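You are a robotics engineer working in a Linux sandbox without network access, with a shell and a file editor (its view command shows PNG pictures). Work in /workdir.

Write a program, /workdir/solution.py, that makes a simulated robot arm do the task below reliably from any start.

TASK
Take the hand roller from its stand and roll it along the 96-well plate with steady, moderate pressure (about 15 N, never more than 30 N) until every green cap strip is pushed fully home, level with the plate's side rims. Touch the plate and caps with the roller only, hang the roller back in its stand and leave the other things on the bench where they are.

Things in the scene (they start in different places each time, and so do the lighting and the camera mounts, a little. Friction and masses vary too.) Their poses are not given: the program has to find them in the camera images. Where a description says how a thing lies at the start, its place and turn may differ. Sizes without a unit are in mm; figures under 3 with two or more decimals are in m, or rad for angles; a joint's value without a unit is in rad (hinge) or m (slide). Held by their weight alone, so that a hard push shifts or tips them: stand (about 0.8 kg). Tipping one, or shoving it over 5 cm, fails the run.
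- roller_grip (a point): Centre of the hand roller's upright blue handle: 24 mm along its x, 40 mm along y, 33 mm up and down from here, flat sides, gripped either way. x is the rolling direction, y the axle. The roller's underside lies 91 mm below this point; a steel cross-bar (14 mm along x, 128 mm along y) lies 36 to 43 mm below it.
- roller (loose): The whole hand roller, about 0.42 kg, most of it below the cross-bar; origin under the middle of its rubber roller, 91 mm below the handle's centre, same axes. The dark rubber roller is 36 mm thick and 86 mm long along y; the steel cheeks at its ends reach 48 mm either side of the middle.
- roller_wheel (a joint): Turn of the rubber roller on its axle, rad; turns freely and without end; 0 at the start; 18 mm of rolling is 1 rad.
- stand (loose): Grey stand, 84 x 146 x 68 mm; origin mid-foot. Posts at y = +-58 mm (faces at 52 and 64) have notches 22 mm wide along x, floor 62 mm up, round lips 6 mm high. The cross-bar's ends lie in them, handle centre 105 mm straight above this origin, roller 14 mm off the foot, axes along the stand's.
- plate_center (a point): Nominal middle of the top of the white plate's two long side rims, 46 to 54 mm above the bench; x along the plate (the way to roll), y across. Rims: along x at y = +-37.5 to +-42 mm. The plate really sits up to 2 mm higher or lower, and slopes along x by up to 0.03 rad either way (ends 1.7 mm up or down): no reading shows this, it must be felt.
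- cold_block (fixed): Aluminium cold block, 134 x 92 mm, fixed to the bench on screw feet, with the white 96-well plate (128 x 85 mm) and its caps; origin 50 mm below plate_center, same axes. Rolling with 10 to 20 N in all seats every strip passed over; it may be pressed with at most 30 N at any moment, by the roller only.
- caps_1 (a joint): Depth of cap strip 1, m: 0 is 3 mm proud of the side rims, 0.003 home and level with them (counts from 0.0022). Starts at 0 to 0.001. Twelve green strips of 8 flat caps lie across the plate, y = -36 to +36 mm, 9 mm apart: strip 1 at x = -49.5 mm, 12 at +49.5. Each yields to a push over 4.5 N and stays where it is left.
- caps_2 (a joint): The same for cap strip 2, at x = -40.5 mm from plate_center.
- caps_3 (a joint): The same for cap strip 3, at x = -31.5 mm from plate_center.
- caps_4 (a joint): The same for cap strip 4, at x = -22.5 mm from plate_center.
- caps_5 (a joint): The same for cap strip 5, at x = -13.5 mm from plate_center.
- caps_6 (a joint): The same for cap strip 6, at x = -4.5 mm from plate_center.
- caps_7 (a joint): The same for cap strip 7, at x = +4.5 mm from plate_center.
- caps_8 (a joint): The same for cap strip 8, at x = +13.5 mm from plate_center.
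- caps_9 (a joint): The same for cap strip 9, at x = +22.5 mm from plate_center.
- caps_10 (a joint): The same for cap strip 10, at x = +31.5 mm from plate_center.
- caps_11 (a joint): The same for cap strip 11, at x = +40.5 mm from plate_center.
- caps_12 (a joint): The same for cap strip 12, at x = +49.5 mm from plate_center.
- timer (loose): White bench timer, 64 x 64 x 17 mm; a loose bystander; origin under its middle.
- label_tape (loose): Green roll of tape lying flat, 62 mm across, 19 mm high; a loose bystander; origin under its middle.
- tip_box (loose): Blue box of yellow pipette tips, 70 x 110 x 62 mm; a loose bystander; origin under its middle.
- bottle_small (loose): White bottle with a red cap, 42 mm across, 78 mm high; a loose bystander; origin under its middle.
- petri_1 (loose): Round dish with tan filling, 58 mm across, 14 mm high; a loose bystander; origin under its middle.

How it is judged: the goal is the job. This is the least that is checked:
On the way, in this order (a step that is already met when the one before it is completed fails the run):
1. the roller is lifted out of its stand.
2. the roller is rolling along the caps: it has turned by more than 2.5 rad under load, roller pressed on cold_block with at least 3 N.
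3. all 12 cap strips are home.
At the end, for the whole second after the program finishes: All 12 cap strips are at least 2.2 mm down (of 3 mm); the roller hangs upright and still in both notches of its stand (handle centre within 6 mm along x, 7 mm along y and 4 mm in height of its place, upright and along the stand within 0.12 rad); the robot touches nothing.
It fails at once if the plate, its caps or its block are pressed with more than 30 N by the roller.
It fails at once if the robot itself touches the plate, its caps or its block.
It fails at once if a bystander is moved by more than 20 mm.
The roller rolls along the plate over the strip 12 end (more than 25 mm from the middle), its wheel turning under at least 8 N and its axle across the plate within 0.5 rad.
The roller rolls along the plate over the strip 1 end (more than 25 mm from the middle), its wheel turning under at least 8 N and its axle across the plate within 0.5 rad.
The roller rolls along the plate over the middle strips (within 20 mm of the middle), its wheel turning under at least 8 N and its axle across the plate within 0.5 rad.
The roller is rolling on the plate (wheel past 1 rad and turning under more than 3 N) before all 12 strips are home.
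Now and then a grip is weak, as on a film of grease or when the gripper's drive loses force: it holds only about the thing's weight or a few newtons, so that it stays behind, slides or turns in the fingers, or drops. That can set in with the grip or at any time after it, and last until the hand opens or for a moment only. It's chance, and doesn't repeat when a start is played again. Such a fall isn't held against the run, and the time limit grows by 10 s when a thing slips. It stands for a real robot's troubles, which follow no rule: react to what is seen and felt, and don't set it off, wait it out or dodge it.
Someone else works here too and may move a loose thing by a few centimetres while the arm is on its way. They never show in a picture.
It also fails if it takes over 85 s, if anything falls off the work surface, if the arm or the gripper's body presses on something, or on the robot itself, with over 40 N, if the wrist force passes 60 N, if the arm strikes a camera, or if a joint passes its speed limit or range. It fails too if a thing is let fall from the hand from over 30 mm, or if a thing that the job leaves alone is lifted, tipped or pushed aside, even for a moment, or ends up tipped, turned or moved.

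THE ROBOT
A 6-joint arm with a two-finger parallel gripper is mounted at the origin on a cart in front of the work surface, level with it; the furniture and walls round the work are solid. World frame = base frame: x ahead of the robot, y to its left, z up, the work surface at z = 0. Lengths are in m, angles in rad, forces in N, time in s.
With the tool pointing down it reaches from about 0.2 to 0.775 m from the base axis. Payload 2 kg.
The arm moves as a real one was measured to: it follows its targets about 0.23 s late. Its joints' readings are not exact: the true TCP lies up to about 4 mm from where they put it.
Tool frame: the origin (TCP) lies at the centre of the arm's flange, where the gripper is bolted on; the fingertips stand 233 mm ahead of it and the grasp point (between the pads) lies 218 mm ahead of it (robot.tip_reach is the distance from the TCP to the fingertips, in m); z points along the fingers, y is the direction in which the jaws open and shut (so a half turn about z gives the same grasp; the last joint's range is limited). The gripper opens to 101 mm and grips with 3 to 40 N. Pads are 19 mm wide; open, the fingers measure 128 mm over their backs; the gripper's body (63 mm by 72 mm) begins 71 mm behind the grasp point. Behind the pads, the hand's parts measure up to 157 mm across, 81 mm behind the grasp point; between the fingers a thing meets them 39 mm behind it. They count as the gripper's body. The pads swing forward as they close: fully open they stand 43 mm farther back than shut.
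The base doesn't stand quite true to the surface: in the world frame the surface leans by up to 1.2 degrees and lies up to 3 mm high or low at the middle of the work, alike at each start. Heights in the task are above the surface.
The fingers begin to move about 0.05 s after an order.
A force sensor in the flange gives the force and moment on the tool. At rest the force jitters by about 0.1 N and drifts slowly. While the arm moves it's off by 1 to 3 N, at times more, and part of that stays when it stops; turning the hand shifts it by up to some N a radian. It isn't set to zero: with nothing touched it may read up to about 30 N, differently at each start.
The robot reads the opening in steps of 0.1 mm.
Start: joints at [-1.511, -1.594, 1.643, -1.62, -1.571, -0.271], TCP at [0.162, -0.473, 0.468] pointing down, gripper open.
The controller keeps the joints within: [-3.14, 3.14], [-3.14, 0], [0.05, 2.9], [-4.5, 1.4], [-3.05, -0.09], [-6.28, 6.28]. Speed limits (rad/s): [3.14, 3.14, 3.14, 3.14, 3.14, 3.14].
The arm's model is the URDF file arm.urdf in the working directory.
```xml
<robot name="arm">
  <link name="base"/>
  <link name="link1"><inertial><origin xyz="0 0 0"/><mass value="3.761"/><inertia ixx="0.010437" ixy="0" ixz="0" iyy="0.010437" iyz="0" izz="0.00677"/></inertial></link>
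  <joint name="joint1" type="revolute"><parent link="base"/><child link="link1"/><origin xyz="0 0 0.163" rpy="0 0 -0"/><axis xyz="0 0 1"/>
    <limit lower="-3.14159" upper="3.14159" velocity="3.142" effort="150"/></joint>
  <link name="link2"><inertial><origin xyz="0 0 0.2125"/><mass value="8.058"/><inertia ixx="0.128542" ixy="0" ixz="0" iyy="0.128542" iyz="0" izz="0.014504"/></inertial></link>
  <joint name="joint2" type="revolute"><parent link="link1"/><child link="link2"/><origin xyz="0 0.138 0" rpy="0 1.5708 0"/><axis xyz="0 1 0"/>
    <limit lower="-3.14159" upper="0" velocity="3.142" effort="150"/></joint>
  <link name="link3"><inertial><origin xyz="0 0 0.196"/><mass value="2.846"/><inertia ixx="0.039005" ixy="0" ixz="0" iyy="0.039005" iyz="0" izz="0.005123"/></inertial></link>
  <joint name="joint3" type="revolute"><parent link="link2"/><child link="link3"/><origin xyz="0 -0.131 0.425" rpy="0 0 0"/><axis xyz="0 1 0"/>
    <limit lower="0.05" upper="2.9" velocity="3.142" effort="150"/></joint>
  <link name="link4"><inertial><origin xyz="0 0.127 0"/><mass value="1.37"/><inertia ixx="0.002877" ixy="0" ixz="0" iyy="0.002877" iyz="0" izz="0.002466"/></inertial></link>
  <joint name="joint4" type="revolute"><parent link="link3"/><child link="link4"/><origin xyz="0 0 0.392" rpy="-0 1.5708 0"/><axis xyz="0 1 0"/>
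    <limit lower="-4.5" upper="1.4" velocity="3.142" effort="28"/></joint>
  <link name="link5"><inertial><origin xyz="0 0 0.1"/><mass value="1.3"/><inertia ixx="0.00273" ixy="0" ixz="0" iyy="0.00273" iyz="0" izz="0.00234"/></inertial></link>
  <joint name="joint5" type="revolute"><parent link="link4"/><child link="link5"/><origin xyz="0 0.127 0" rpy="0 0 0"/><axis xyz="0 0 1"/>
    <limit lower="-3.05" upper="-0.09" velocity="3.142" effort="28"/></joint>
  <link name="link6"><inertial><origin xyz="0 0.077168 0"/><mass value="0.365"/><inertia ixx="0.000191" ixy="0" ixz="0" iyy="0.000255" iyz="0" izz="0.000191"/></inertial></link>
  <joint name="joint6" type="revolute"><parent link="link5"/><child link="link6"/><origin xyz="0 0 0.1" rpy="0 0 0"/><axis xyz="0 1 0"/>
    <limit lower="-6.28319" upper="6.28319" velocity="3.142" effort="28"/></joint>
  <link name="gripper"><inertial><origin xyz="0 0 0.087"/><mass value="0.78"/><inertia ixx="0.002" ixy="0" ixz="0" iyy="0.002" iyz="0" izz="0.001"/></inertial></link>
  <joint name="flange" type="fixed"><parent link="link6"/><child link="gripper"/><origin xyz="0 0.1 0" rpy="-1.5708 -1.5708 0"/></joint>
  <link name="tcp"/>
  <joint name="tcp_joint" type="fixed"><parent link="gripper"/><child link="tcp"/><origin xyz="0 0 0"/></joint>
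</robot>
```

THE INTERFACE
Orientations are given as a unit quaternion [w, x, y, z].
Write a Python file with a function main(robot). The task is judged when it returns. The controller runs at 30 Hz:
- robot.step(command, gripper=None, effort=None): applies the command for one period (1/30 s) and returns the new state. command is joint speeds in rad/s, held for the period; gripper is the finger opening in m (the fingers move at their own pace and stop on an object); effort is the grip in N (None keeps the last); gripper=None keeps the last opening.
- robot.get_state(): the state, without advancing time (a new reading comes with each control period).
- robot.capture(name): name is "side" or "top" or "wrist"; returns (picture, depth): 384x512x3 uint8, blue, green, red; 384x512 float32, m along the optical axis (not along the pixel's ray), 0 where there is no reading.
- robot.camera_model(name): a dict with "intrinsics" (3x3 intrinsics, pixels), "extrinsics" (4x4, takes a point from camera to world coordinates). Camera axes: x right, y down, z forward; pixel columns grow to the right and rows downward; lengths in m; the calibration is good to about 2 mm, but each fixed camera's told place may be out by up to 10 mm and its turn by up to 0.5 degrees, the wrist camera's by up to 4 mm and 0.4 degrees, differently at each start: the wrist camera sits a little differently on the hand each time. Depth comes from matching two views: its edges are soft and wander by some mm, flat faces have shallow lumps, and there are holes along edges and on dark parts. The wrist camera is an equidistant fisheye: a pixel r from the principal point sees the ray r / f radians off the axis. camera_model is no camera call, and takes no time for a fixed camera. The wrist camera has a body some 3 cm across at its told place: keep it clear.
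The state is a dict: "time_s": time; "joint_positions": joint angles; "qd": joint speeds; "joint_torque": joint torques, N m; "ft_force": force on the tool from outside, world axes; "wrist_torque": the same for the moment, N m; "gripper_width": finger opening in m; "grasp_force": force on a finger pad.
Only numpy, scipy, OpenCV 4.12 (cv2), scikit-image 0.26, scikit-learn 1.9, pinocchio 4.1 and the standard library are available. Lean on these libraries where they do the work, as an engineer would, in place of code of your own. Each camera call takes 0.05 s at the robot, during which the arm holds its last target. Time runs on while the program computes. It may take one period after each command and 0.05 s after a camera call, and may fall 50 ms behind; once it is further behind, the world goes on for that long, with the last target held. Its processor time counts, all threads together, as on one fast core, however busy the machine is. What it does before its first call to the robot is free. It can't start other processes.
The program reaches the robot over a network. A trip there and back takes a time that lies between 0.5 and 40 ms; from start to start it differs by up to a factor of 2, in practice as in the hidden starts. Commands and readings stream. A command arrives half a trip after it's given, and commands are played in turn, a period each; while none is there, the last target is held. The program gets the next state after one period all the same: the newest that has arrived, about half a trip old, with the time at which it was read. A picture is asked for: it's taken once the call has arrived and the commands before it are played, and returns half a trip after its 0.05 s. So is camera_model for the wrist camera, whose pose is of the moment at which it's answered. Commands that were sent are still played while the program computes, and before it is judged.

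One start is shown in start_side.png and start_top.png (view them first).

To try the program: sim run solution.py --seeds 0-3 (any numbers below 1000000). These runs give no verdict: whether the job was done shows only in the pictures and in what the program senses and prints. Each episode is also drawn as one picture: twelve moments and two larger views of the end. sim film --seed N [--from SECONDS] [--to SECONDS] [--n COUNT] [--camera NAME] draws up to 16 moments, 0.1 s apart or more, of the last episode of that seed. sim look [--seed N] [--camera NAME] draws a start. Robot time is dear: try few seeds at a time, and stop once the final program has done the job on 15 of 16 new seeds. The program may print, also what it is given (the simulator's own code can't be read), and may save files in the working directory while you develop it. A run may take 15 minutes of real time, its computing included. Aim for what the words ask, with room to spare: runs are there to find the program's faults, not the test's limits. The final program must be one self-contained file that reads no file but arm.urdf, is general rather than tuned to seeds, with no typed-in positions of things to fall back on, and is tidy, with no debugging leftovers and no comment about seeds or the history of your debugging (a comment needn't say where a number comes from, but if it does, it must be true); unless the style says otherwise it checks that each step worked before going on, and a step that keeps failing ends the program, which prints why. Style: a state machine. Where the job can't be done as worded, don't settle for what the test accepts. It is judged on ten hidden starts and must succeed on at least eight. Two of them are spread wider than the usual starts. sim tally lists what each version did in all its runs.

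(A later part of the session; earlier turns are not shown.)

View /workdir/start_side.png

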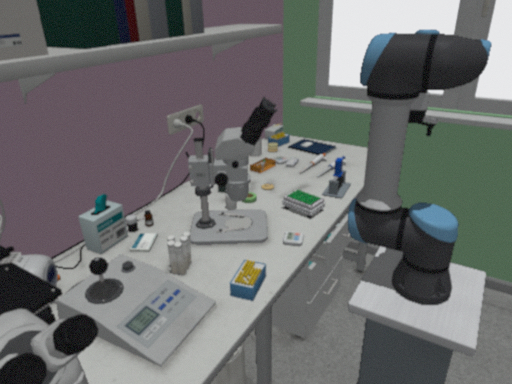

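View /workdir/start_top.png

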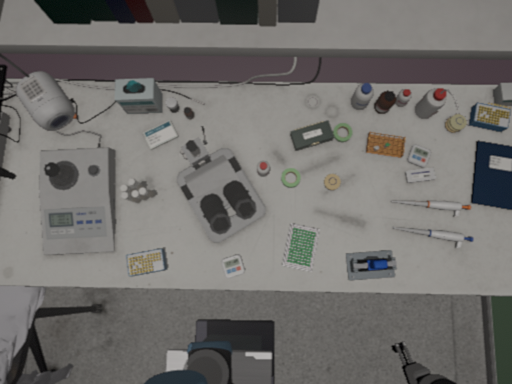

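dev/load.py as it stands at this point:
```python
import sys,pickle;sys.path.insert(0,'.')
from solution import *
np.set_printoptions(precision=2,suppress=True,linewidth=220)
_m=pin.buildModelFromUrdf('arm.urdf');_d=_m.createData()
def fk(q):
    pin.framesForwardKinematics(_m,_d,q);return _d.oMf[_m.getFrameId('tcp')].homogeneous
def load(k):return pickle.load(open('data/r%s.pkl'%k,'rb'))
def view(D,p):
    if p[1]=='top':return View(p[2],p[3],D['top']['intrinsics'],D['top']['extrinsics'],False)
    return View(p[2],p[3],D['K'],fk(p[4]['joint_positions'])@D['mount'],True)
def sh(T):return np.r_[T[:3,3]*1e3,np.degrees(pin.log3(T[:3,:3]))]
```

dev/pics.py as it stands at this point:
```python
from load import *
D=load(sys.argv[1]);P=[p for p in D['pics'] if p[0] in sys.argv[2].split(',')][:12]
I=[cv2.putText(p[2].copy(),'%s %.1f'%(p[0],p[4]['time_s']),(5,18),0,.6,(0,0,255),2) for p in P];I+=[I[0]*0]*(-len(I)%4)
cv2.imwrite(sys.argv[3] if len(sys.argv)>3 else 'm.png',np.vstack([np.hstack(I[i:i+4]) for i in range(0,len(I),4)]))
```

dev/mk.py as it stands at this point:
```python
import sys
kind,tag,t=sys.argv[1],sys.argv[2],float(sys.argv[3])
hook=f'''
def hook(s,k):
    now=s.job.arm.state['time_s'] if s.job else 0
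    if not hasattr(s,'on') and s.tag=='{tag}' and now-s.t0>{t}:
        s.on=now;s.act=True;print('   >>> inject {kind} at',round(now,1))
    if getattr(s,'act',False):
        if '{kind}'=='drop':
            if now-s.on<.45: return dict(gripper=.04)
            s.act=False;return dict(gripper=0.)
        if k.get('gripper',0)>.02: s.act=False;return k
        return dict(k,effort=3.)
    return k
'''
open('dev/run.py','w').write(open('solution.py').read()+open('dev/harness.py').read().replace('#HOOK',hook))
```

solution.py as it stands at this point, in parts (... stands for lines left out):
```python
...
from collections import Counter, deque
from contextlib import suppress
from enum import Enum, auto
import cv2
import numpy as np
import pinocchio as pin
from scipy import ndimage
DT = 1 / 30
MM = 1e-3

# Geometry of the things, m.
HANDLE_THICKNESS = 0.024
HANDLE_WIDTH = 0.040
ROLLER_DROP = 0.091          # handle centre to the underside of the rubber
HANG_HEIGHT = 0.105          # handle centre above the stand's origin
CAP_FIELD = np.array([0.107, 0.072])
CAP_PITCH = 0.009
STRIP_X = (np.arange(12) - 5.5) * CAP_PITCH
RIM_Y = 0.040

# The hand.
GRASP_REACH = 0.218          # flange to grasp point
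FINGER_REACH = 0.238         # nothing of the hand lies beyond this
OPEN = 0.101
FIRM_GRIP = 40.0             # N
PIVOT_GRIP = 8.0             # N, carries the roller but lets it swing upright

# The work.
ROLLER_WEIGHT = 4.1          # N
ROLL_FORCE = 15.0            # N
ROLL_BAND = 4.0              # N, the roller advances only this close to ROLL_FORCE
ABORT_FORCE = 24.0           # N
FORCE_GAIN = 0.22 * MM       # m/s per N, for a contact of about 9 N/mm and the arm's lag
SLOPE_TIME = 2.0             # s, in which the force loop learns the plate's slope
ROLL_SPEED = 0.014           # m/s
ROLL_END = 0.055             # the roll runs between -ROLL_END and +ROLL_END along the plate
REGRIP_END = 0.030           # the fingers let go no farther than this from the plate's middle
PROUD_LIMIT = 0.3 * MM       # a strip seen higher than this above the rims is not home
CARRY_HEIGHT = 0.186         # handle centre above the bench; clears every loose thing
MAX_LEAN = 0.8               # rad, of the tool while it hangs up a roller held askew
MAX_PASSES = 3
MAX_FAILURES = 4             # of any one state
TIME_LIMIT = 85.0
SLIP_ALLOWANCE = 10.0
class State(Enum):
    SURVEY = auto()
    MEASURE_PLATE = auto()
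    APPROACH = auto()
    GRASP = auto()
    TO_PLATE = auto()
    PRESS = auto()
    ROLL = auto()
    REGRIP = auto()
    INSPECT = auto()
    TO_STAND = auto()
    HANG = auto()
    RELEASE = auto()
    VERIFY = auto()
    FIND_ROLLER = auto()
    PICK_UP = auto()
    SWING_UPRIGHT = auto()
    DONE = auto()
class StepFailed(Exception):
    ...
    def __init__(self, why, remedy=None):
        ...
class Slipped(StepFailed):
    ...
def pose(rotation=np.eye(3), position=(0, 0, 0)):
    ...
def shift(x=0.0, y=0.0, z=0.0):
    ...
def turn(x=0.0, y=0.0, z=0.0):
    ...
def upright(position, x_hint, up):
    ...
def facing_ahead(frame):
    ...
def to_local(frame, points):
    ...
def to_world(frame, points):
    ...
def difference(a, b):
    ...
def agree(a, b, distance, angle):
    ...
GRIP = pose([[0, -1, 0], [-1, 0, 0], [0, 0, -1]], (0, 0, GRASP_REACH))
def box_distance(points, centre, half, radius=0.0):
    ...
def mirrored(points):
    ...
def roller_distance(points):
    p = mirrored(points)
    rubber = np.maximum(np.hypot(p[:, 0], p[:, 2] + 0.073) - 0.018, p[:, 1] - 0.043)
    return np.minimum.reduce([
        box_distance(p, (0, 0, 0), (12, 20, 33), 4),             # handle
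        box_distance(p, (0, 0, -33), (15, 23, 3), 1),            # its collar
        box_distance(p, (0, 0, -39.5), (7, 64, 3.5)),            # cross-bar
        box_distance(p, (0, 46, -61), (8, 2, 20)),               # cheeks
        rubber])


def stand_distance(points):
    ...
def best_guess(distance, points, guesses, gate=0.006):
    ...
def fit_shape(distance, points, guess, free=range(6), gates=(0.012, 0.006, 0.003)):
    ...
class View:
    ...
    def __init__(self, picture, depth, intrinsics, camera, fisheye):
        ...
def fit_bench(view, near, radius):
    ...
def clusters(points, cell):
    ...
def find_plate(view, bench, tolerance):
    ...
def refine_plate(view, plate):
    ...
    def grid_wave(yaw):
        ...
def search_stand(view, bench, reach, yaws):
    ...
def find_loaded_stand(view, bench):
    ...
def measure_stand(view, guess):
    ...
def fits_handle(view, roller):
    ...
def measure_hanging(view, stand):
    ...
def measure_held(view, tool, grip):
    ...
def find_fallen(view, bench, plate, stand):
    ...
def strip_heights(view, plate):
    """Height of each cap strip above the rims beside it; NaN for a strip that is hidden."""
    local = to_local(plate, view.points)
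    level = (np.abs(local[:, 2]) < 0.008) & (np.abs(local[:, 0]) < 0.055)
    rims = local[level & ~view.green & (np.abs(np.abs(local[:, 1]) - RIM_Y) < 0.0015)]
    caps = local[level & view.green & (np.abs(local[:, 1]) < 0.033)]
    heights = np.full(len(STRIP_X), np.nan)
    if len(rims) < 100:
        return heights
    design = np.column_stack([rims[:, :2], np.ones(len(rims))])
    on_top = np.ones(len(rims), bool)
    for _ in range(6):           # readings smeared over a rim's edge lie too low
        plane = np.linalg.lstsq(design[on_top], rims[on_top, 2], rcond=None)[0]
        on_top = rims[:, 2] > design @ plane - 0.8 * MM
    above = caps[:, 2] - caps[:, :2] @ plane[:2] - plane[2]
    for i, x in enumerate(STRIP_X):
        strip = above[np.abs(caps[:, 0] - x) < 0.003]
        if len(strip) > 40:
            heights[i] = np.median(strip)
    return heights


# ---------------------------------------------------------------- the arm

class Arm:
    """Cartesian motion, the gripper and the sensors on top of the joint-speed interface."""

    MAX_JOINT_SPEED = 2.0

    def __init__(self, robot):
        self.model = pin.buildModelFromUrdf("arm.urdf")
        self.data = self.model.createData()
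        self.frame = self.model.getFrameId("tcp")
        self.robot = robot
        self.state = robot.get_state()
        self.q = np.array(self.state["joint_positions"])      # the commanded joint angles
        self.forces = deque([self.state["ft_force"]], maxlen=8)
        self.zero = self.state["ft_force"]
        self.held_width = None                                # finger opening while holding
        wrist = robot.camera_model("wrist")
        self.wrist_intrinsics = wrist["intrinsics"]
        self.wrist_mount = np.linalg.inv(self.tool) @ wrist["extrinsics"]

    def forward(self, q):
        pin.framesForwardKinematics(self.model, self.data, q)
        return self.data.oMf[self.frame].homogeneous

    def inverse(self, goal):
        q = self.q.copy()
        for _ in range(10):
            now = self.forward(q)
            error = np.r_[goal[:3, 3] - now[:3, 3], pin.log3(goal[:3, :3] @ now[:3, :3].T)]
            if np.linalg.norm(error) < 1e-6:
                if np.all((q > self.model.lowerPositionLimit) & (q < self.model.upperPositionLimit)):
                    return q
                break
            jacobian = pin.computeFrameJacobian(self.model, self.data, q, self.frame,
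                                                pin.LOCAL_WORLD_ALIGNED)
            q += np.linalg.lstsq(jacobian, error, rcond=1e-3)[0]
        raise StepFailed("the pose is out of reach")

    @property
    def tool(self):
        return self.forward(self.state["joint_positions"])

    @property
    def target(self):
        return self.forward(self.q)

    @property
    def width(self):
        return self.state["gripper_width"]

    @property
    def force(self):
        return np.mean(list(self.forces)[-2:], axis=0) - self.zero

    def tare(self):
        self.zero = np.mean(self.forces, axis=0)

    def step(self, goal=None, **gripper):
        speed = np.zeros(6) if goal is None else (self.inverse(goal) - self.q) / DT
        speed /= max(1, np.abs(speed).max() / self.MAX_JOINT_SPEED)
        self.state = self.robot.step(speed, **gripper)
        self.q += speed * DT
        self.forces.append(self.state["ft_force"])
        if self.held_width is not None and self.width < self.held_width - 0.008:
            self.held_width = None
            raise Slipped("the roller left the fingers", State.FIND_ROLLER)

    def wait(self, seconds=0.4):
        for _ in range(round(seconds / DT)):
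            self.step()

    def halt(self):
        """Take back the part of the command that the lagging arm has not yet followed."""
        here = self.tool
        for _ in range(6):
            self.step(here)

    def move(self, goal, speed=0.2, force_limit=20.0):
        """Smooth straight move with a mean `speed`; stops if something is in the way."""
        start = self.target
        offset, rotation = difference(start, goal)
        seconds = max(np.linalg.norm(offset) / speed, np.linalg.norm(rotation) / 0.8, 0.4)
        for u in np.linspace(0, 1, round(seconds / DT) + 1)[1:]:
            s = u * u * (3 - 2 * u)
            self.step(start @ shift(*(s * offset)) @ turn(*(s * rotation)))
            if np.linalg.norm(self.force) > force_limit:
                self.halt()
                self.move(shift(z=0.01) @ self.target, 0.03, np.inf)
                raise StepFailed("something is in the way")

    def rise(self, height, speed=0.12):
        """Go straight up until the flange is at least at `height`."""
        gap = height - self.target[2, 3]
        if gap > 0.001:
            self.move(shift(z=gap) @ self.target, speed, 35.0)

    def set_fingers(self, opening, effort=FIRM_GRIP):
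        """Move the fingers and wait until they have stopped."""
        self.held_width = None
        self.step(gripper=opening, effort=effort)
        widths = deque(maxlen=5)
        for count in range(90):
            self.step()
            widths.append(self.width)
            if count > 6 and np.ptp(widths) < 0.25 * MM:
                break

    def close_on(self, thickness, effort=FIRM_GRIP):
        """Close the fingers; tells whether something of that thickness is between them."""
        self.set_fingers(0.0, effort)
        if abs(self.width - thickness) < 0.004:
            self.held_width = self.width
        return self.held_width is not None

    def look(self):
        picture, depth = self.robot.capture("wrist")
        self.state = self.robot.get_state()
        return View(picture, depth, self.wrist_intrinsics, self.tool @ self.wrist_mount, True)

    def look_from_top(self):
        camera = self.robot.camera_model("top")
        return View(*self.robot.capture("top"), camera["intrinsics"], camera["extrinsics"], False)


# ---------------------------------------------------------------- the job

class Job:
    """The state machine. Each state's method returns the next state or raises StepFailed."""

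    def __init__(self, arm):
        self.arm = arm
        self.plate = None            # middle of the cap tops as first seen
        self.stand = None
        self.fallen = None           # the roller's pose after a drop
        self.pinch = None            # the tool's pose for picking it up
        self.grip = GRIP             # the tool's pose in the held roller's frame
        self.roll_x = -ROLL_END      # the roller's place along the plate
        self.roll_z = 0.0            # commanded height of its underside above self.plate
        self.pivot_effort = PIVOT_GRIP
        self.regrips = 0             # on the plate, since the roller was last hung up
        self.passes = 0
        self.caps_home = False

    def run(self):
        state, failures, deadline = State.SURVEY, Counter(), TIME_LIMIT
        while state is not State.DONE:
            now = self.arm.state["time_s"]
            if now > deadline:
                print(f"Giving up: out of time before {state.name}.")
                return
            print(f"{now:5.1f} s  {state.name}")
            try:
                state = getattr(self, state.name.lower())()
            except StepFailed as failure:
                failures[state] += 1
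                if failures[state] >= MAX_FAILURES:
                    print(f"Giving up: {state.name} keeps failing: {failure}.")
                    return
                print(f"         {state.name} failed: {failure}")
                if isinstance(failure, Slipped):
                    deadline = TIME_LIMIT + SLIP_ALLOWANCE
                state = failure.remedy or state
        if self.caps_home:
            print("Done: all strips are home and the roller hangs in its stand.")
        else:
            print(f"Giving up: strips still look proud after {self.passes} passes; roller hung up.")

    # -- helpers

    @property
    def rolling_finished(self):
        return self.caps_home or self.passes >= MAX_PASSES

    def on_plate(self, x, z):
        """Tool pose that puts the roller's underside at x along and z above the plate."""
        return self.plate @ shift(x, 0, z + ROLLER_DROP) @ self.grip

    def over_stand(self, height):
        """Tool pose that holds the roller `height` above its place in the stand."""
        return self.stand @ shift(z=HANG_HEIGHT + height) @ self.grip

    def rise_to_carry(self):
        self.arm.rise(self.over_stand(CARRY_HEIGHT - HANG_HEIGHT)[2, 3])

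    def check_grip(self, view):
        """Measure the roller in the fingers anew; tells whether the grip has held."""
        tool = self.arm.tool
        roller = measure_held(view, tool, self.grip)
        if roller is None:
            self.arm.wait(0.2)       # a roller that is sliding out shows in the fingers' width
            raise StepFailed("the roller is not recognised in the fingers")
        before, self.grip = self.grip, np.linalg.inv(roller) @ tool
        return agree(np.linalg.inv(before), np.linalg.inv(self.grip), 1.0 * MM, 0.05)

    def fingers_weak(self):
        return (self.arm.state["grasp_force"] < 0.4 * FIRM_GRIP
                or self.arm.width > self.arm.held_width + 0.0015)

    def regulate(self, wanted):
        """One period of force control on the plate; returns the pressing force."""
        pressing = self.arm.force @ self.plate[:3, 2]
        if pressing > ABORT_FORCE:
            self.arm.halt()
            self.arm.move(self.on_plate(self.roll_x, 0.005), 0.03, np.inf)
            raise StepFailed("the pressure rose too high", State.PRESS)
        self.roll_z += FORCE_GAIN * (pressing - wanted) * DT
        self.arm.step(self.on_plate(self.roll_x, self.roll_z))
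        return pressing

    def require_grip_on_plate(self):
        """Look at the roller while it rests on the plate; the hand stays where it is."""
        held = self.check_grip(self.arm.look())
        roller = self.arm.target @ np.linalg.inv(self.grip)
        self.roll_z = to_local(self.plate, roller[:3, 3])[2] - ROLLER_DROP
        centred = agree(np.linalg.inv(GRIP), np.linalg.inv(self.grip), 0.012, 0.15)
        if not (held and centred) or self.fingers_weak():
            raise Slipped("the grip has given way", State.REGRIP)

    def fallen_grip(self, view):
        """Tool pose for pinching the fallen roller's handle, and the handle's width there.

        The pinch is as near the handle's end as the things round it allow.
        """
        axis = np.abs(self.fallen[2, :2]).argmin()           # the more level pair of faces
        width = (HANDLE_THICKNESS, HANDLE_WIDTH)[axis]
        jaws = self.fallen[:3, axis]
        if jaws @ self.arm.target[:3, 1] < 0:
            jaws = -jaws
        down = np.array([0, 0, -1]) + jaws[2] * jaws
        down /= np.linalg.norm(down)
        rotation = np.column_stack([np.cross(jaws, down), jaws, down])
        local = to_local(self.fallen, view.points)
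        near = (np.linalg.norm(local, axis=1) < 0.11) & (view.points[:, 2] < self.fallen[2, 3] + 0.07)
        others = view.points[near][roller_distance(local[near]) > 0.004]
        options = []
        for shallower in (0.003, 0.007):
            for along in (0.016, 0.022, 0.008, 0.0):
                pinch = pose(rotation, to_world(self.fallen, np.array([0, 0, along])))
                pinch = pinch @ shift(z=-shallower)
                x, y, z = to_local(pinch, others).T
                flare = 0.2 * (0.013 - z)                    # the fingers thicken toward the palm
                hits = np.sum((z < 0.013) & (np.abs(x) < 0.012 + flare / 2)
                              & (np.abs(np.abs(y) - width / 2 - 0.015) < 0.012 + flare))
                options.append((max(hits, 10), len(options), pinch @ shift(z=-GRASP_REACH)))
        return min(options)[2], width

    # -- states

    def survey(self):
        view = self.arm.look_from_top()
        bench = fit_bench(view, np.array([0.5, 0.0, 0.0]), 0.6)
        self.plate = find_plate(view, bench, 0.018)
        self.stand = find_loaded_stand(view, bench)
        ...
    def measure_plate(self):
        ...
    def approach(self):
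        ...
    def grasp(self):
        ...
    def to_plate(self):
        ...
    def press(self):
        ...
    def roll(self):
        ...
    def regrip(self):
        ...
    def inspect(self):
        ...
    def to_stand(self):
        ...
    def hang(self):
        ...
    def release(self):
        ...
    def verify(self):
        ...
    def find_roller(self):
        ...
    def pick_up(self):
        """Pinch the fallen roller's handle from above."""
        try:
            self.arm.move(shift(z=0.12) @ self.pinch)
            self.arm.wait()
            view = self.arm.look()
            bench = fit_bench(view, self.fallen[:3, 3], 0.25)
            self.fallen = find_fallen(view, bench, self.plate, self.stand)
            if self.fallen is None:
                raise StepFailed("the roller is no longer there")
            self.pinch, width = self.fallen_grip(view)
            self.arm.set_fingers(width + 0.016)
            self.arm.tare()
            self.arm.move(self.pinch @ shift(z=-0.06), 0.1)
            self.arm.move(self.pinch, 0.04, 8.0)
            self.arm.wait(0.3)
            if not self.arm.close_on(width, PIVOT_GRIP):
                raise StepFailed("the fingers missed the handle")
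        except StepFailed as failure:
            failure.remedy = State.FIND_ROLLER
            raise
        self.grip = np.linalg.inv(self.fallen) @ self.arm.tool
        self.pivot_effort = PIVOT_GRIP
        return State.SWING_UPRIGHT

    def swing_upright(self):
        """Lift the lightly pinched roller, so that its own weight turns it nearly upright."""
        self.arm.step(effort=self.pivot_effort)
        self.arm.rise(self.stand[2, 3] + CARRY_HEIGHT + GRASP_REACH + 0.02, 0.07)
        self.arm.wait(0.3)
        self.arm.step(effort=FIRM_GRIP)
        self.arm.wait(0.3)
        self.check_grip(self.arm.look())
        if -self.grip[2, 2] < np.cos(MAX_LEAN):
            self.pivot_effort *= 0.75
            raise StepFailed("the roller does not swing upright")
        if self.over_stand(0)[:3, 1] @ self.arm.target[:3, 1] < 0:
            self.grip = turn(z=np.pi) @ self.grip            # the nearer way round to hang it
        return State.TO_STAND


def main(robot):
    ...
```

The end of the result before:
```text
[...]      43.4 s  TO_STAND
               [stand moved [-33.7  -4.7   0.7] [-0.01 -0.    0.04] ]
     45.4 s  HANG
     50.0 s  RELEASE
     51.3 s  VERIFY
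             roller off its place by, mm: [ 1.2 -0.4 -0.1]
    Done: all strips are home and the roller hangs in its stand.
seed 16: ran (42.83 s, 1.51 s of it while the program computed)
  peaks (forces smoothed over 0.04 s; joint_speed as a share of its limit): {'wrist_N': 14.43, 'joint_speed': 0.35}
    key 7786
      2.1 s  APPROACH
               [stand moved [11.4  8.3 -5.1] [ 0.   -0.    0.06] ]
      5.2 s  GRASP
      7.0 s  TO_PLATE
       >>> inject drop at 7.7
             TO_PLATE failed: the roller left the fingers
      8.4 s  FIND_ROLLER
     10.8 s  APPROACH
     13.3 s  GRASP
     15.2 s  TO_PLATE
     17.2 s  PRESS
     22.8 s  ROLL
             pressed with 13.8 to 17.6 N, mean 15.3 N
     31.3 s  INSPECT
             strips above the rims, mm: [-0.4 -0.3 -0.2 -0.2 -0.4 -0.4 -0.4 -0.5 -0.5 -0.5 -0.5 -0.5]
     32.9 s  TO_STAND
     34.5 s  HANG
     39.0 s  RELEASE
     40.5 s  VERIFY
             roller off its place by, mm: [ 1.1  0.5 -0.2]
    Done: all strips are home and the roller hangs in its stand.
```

```bash
cd /workdir; cat > dev/a9.py <<'E'
from load import *
D=load(sys.argv[1]);S=D['stand']
for p in D['pics'][1:]:
    if p[0] in('approach','find_roller','pick_up','swing_upright','to_stand','verify','inspect'):
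        try:print(p[0],round(p[4]['time_s'],1),sh(measure_stand(view(D,p),S)))
        except StepFailed as e:print(p[0],e)
E
python dev/a9.py 2702; python dev/a9.py 1712;python dev/pics.py 2702 inspect,find_roller,pick_up,swing_upright
```

View /workdir/m.png

```text
approach 3.6 [ 500.41 -399.27    5.76   -0.     -0.76   17.08]
approach 5.0 [ 500.21 -399.04    5.61   -0.03   -0.76   17.42]
approach 9.8 [ 501.09 -398.77    5.85   -0.02   -0.75   17.65]
approach 11.4 [ 501.2  -398.88    5.65   -0.02   -0.76   17.23]
inspect 30.6 [ 502.83 -402.87    4.99   -0.07   -1.03   17.4 ]
find_roller 34.1 [ 501.64 -397.87    5.59   -0.04   -0.76   18.21]
pick_up 36.8 [ 497.76 -403.2     5.94   -0.52   -1.03   18.07]
swing_upright 43.4 [ 469.7  -414.12    5.59   -0.52   -1.04   19.53]
to_stand 44.5 [ 470.31 -413.33    5.86   -0.31   -0.93   19.71]
to_stand 45.4 [ 470.09 -413.38    5.95   -0.27   -1.02   20.27]
verify 52.1 [ 469.55 -412.91    5.91   -0.26   -1.03   19.78]
approach 3.8 [ 478.42 -452.04    1.95   -0.39   -0.87   16.8 ]
approach 5.3 [ 478.23 -451.43    1.65   -0.37   -0.86   16.61]
find_roller 11.3 [ 482.97 -452.17    2.33   -0.36   -0.88   17.74]
find_roller 12.4 [ 480.38 -452.8     1.99   -0.37   -0.89   16.61]
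pick_up 14.2 [ 479.4  -455.2     1.65   -0.57   -0.82   17.12]
pick_up 20.4 [ 472.46 -460.46    1.92   -0.63   -0.79   26.84]
to_stand 21.8 [ 471.16 -461.68    1.65   -0.47   -0.61   26.57]
to_stand 22.7 [ 471.22 -461.22    1.6    -0.45   -0.61   27.24]
approach 30.9 [ 470.79 -456.64    1.81   -0.41   -0.82   26.86]
approach 32.5 [ 470.75 -456.8     1.65   -0.41   -0.82   26.89]
approach 37.3 [ 470.61 -456.87    1.95   -0.43   -0.79   28.03]
approach 38.9 [ 470.43 -456.69    1.65   -0.41   -0.81   27.24]
inspect 57.5 [ 474.82 -461.85    1.75   -0.53   -0.91   26.36]
to_stand 59.1 [ 470.65 -456.78    1.98   -0.43   -0.83   26.86]
```

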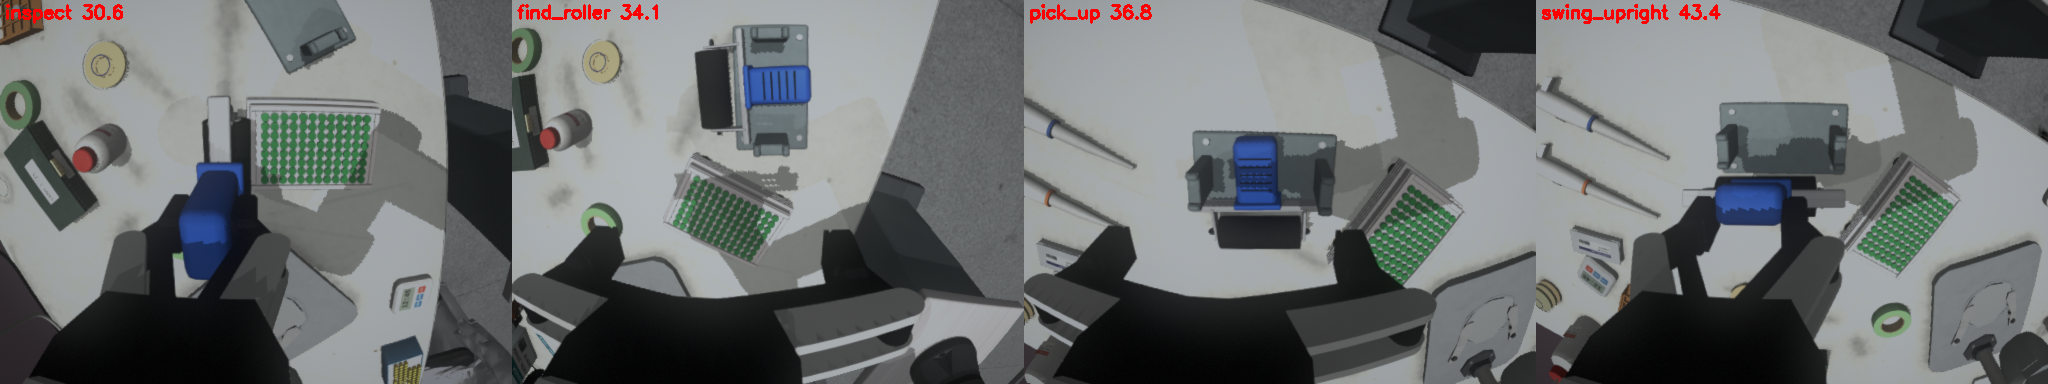

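```bash
cd /workdir; python - <<'E'
s=open('solution.py').read()
def rep(a,b):
    global s
    assert s.count(a)==1,a
    s=s.replace(a,b)
def between(a,b,new):
    global s
    i=s.index(a);j=s.index(b,i);s=s[:i]+new+s[j:]
between("    def move(self, goal","    def rise(",'''    def follow(self, path, seconds, force_limit=20.0):
        """Run smoothly from path(0) to path(1); stops and backs off if something is in the way."""
        for u in np.linspace(0, 1, round(seconds / DT) + 1)[1:]:
            self.step(path(u * u * (3 - 2 * u)))
            if np.linalg.norm(self.force) > force_limit:
                self.halt()
                self.move(shift(z=0.01) @ self.target, 0.03, np.inf)
                raise StepFailed("something is in the way")

    def move(self, goal, speed=0.2, force_limit=20.0):
        """Straight move with a mean `speed`."""
        start = self.target
        offset, rotation = difference(start, goal)
        seconds = max(np.linalg.norm(offset) / speed, np.linalg.norm(rotation) / 0.8, 0.4)
        self.follow(lambda s: start @ shift(*(s * offset)) @ turn(*(s * rotation)),
                    seconds, force_limit)

''')
rep('''        """Pinch the fallen roller's handle from above."""''','''        """Pinch the fallen roller's handle from above and raise it, the wheel staying put."""''')
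rep('''                raise StepFailed("the fingers missed the handle")
        except''','''                raise StepFailed("the fingers missed the handle")
            self.grip = np.linalg.inv(self.fallen) @ self.arm.tool
            self.raise_handle()
        except''')
rep('''        self.grip = np.linalg.inv(self.fallen) @ self.arm.tool
        self.pivot_effort''','''        self.pivot_effort''')
rep('''    # -- states
''','''    def raise_handle(self):
        """Lead the pinched handle in an arc about the axle, as far as it pivots freely."""
        start = self.arm.target
        lever = (start @ shift(z=GRASP_REACH))[:3, 3] - (self.fallen @ shift(z=-AXLE_DROP))[:3, 3]
        axis = np.cross(lever, (0, 0, 1))
        lean = np.arctan2(np.linalg.norm(axis), lever[2])
        if lean > PIVOT_LEAN:
            rotation = axis / np.linalg.norm(axis) * (lean - PIVOT_LEAN)
            self.arm.follow(lambda s: shift(*(pin.exp3(s * rotation) @ lever - lever)) @ start, 1.6)

    # -- states
''')
rep("HANG_HEIGHT = 0.105","AXLE_DROP = 0.073            # handle centre to the axle\nHANG_HEIGHT = 0.105")
rep("p[:, 2] + 0.073","p[:, 2] + AXLE_DROP")
rep("lets it swing upright\n","lets it swing upright\nPIVOT_LEAN = 0.45            # rad, the lean at which the pads' friction stops that swing\n")
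rep('''        """Lift the lightly pinched roller, so that its own weight turns it nearly upright."""''','''        """Lift the lightly pinched roller, which its own weight keeps nearly upright."""''')
open('solution.py','w').write(s)
E
F='grep -v -E "printed|drawn|SURVEY|MEASURE|^1 run"'
python dev/mk.py drop to_stand 0.5; sim run dev/run.py --seeds 15| eval $F;python dev/mk.py drop to_plate 1.35; sim run dev/run.py --seeds 17| eval $F; python dev/mk.py drop to_plate 0.85; sim run dev/run.py --seeds 18| eval $F;python dev/mk.py drop to_stand 0.1; sim run dev/run.py --seeds 19| eval $F
```

```text
seed 15: ran (47.33 s, 1.44 s of it while the program computed)
  peaks (forces smoothed over 0.04 s; joint_speed as a share of its limit): {'wrist_N': 14.28, 'joint_speed': 0.41}
    key 2702
      2.3 s  APPROACH
      5.0 s  GRASP
               [grip moved [ 2.8  0.1 -0.3] [-0.004  0.    -0.   ] 36.6 ]
      6.8 s  TO_PLATE
      8.7 s  PRESS
     14.0 s  ROLL
             pressed with 13.7 to 17.7 N, mean 15.1 N
     22.5 s  INSPECT
             strips above the rims, mm: [-0.4 -0.5 -0.1 -0.4 -0.4 -0.5 -0.5 -0.6 -0.8 -0.5 -0.8 -0.7]
     24.0 s  TO_STAND
       >>> inject drop at 24.5
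             TO_STAND failed: the roller left the fingers
     25.2 s  FIND_ROLLER
     27.5 s  PICK_UP
     34.6 s  SWING_UPRIGHT
               [grip moved [17.8  4.6 17.6] [ 0.    -1.214  0.   ] 48.7 ]
     36.8 s  TO_STAND
     39.1 s  HANG
     43.7 s  RELEASE
     45.0 s  VERIFY
             roller off its place by, mm: [ 1.4 -0.3 -0.2]
    Done: all strips are home and the roller hangs in its stand.
seed 17: ran (24.34 s, 0.88 s of it while the program computed)
  peaks (forces smoothed over 0.04 s; joint_speed as a share of its limit): {'wrist_N': 5.14, 'joint_speed': 0.6}
    key 9721
      2.2 s  APPROACH
               [stand moved [16.9 -2.7  8.4] [-0.   -0.    0.09] ]
      5.0 s  GRASP
      6.9 s  TO_PLATE
       >>> inject drop at 8.3
             TO_PLATE failed: the roller is not recognised in the fingers
      9.0 s  TO_PLATE
             TO_PLATE failed: the roller left the fingers
      9.1 s  FIND_ROLLER
     11.6 s  PICK_UP
     19.1 s  SWING_UPRIGHT
               [grip moved [17.5  1.2 14.8] [ 0.    -0.999  0.   ] 48.7 ]
     21.3 s  TO_STAND
             TO_STAND failed: the pose is out of reach
     22.8 s  TO_STAND
             TO_STAND failed: the pose is out of reach
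     22.9 s  TO_STAND
             TO_STAND failed: the pose is out of reach
     23.0 s  TO_STAND
    Giving up: TO_STAND keeps failing: the pose is out of reach.
seed 18: ran (90.07 s, 3.85 s of it while the program computed)
  peaks (forces smoothed over 0.04 s; joint_speed as a share of its limit): {'wrist_N': 51.83, 'joint_speed': 0.4}
    key 9792
      2.2 s  APPROACH
      5.1 s  GRASP
               [grip moved [ 0.1 -0.2 -2.2] [-0.003 -0.    -0.   ] 40.4 ]
             GRASP failed: the roller slid in the fingers
      7.8 s  APPROACH
     11.5 s  GRASP
     13.4 s  TO_PLATE
       >>> inject drop at 14.3
             TO_PLATE failed: the roller left the fingers
     15.0 s  FIND_ROLLER
     17.5 s  PICK_UP
             PICK_UP failed: something is in the way
     22.0 s  FIND_ROLLER
     24.5 s  PICK_UP
             PICK_UP failed: something is in the way
     29.1 s  FIND_ROLLER
     31.6 s  PICK_UP
             PICK_UP failed: something is in the way
     36.2 s  FIND_ROLLER
     38.7 s  PICK_UP
     45.4 s  SWING_UPRIGHT
               [grip moved [-1.4  0.6  8.7] [ 0.    -1.009  0.   ] 47.3 ]
     47.7 s  TO_STAND
     50.2 s  HANG
               [grip moved [-0.1 -3.5 -0. ] [-0.     0.003  0.   ] 47.3 ]
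               [grip moved [0.  3.3 0. ] [-0.    -0.001 -0.   ] 47.7 ]
     54.9 s  RELEASE
     56.2 s  APPROACH
     60.7 s  GRASP
     62.6 s  TO_PLATE
     64.9 s  PRESS
     69.8 s  ROLL
             pressed with 12.7 to 17.3 N, mean 14.8 N
     78.3 s  INSPECT
             strips above the rims, mm: [-0.5 -0.6 -0.5 -0.4 -0.5 -0.4 -0.4 -0.4 -0.4 -0.3 -0.3 -0.3]
     80.0 s  TO_STAND
     81.7 s  HANG
     86.2 s  RELEASE
     87.7 s  VERIFY
             roller off its place by, mm: [ 1.1  0.6 -0.4]
    Done: all strips are home and the roller hangs in its stand.
seed 19: ran (46.25 s, 1.52 s of it while the program computed)
  peaks (forces smoothed over 0.04 s; joint_speed as a share of its limit): {'wrist_N': 12.85, 'joint_speed': 0.39}
    key 3235
      2.3 s  APPROACH
               [stand moved [ -6.8 -11.   11.2] [-0.01 -0.    0.04] ]
      5.1 s  GRASP
               [grip moved [ 1.   0.8 -0.5] [-0.009 -0.     0.   ] 35.8 ]
      7.0 s  TO_PLATE
      9.0 s  PRESS
     14.1 s  ROLL
             pressed with 12.8 to 16.7 N, mean 14.6 N
     22.6 s  INSPECT
             strips above the rims, mm: [-0.7 -0.6 -0.6 -0.6 -0.4 -0.5 -0.5 -0.6 -0.4 -0.4 -0.4 -0.4]
     24.2 s  TO_STAND
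       >>> inject drop at 24.4
             TO_STAND failed: the roller left the fingers
     25.1 s  FIND_ROLLER
     27.4 s  PICK_UP
     34.5 s  SWING_UPRIGHT
               [grip moved [14.4 -2.4 14.3] [ 0.    -1.093  0.   ] 49.0 ]
     36.7 s  TO_STAND
     38.1 s  HANG
     42.7 s  RELEASE
     44.0 s  VERIFY
             roller off its place by, mm: [ 0.6 -0.2 -0.4]
    Done: all strips are home and the roller hangs in its stand.
```

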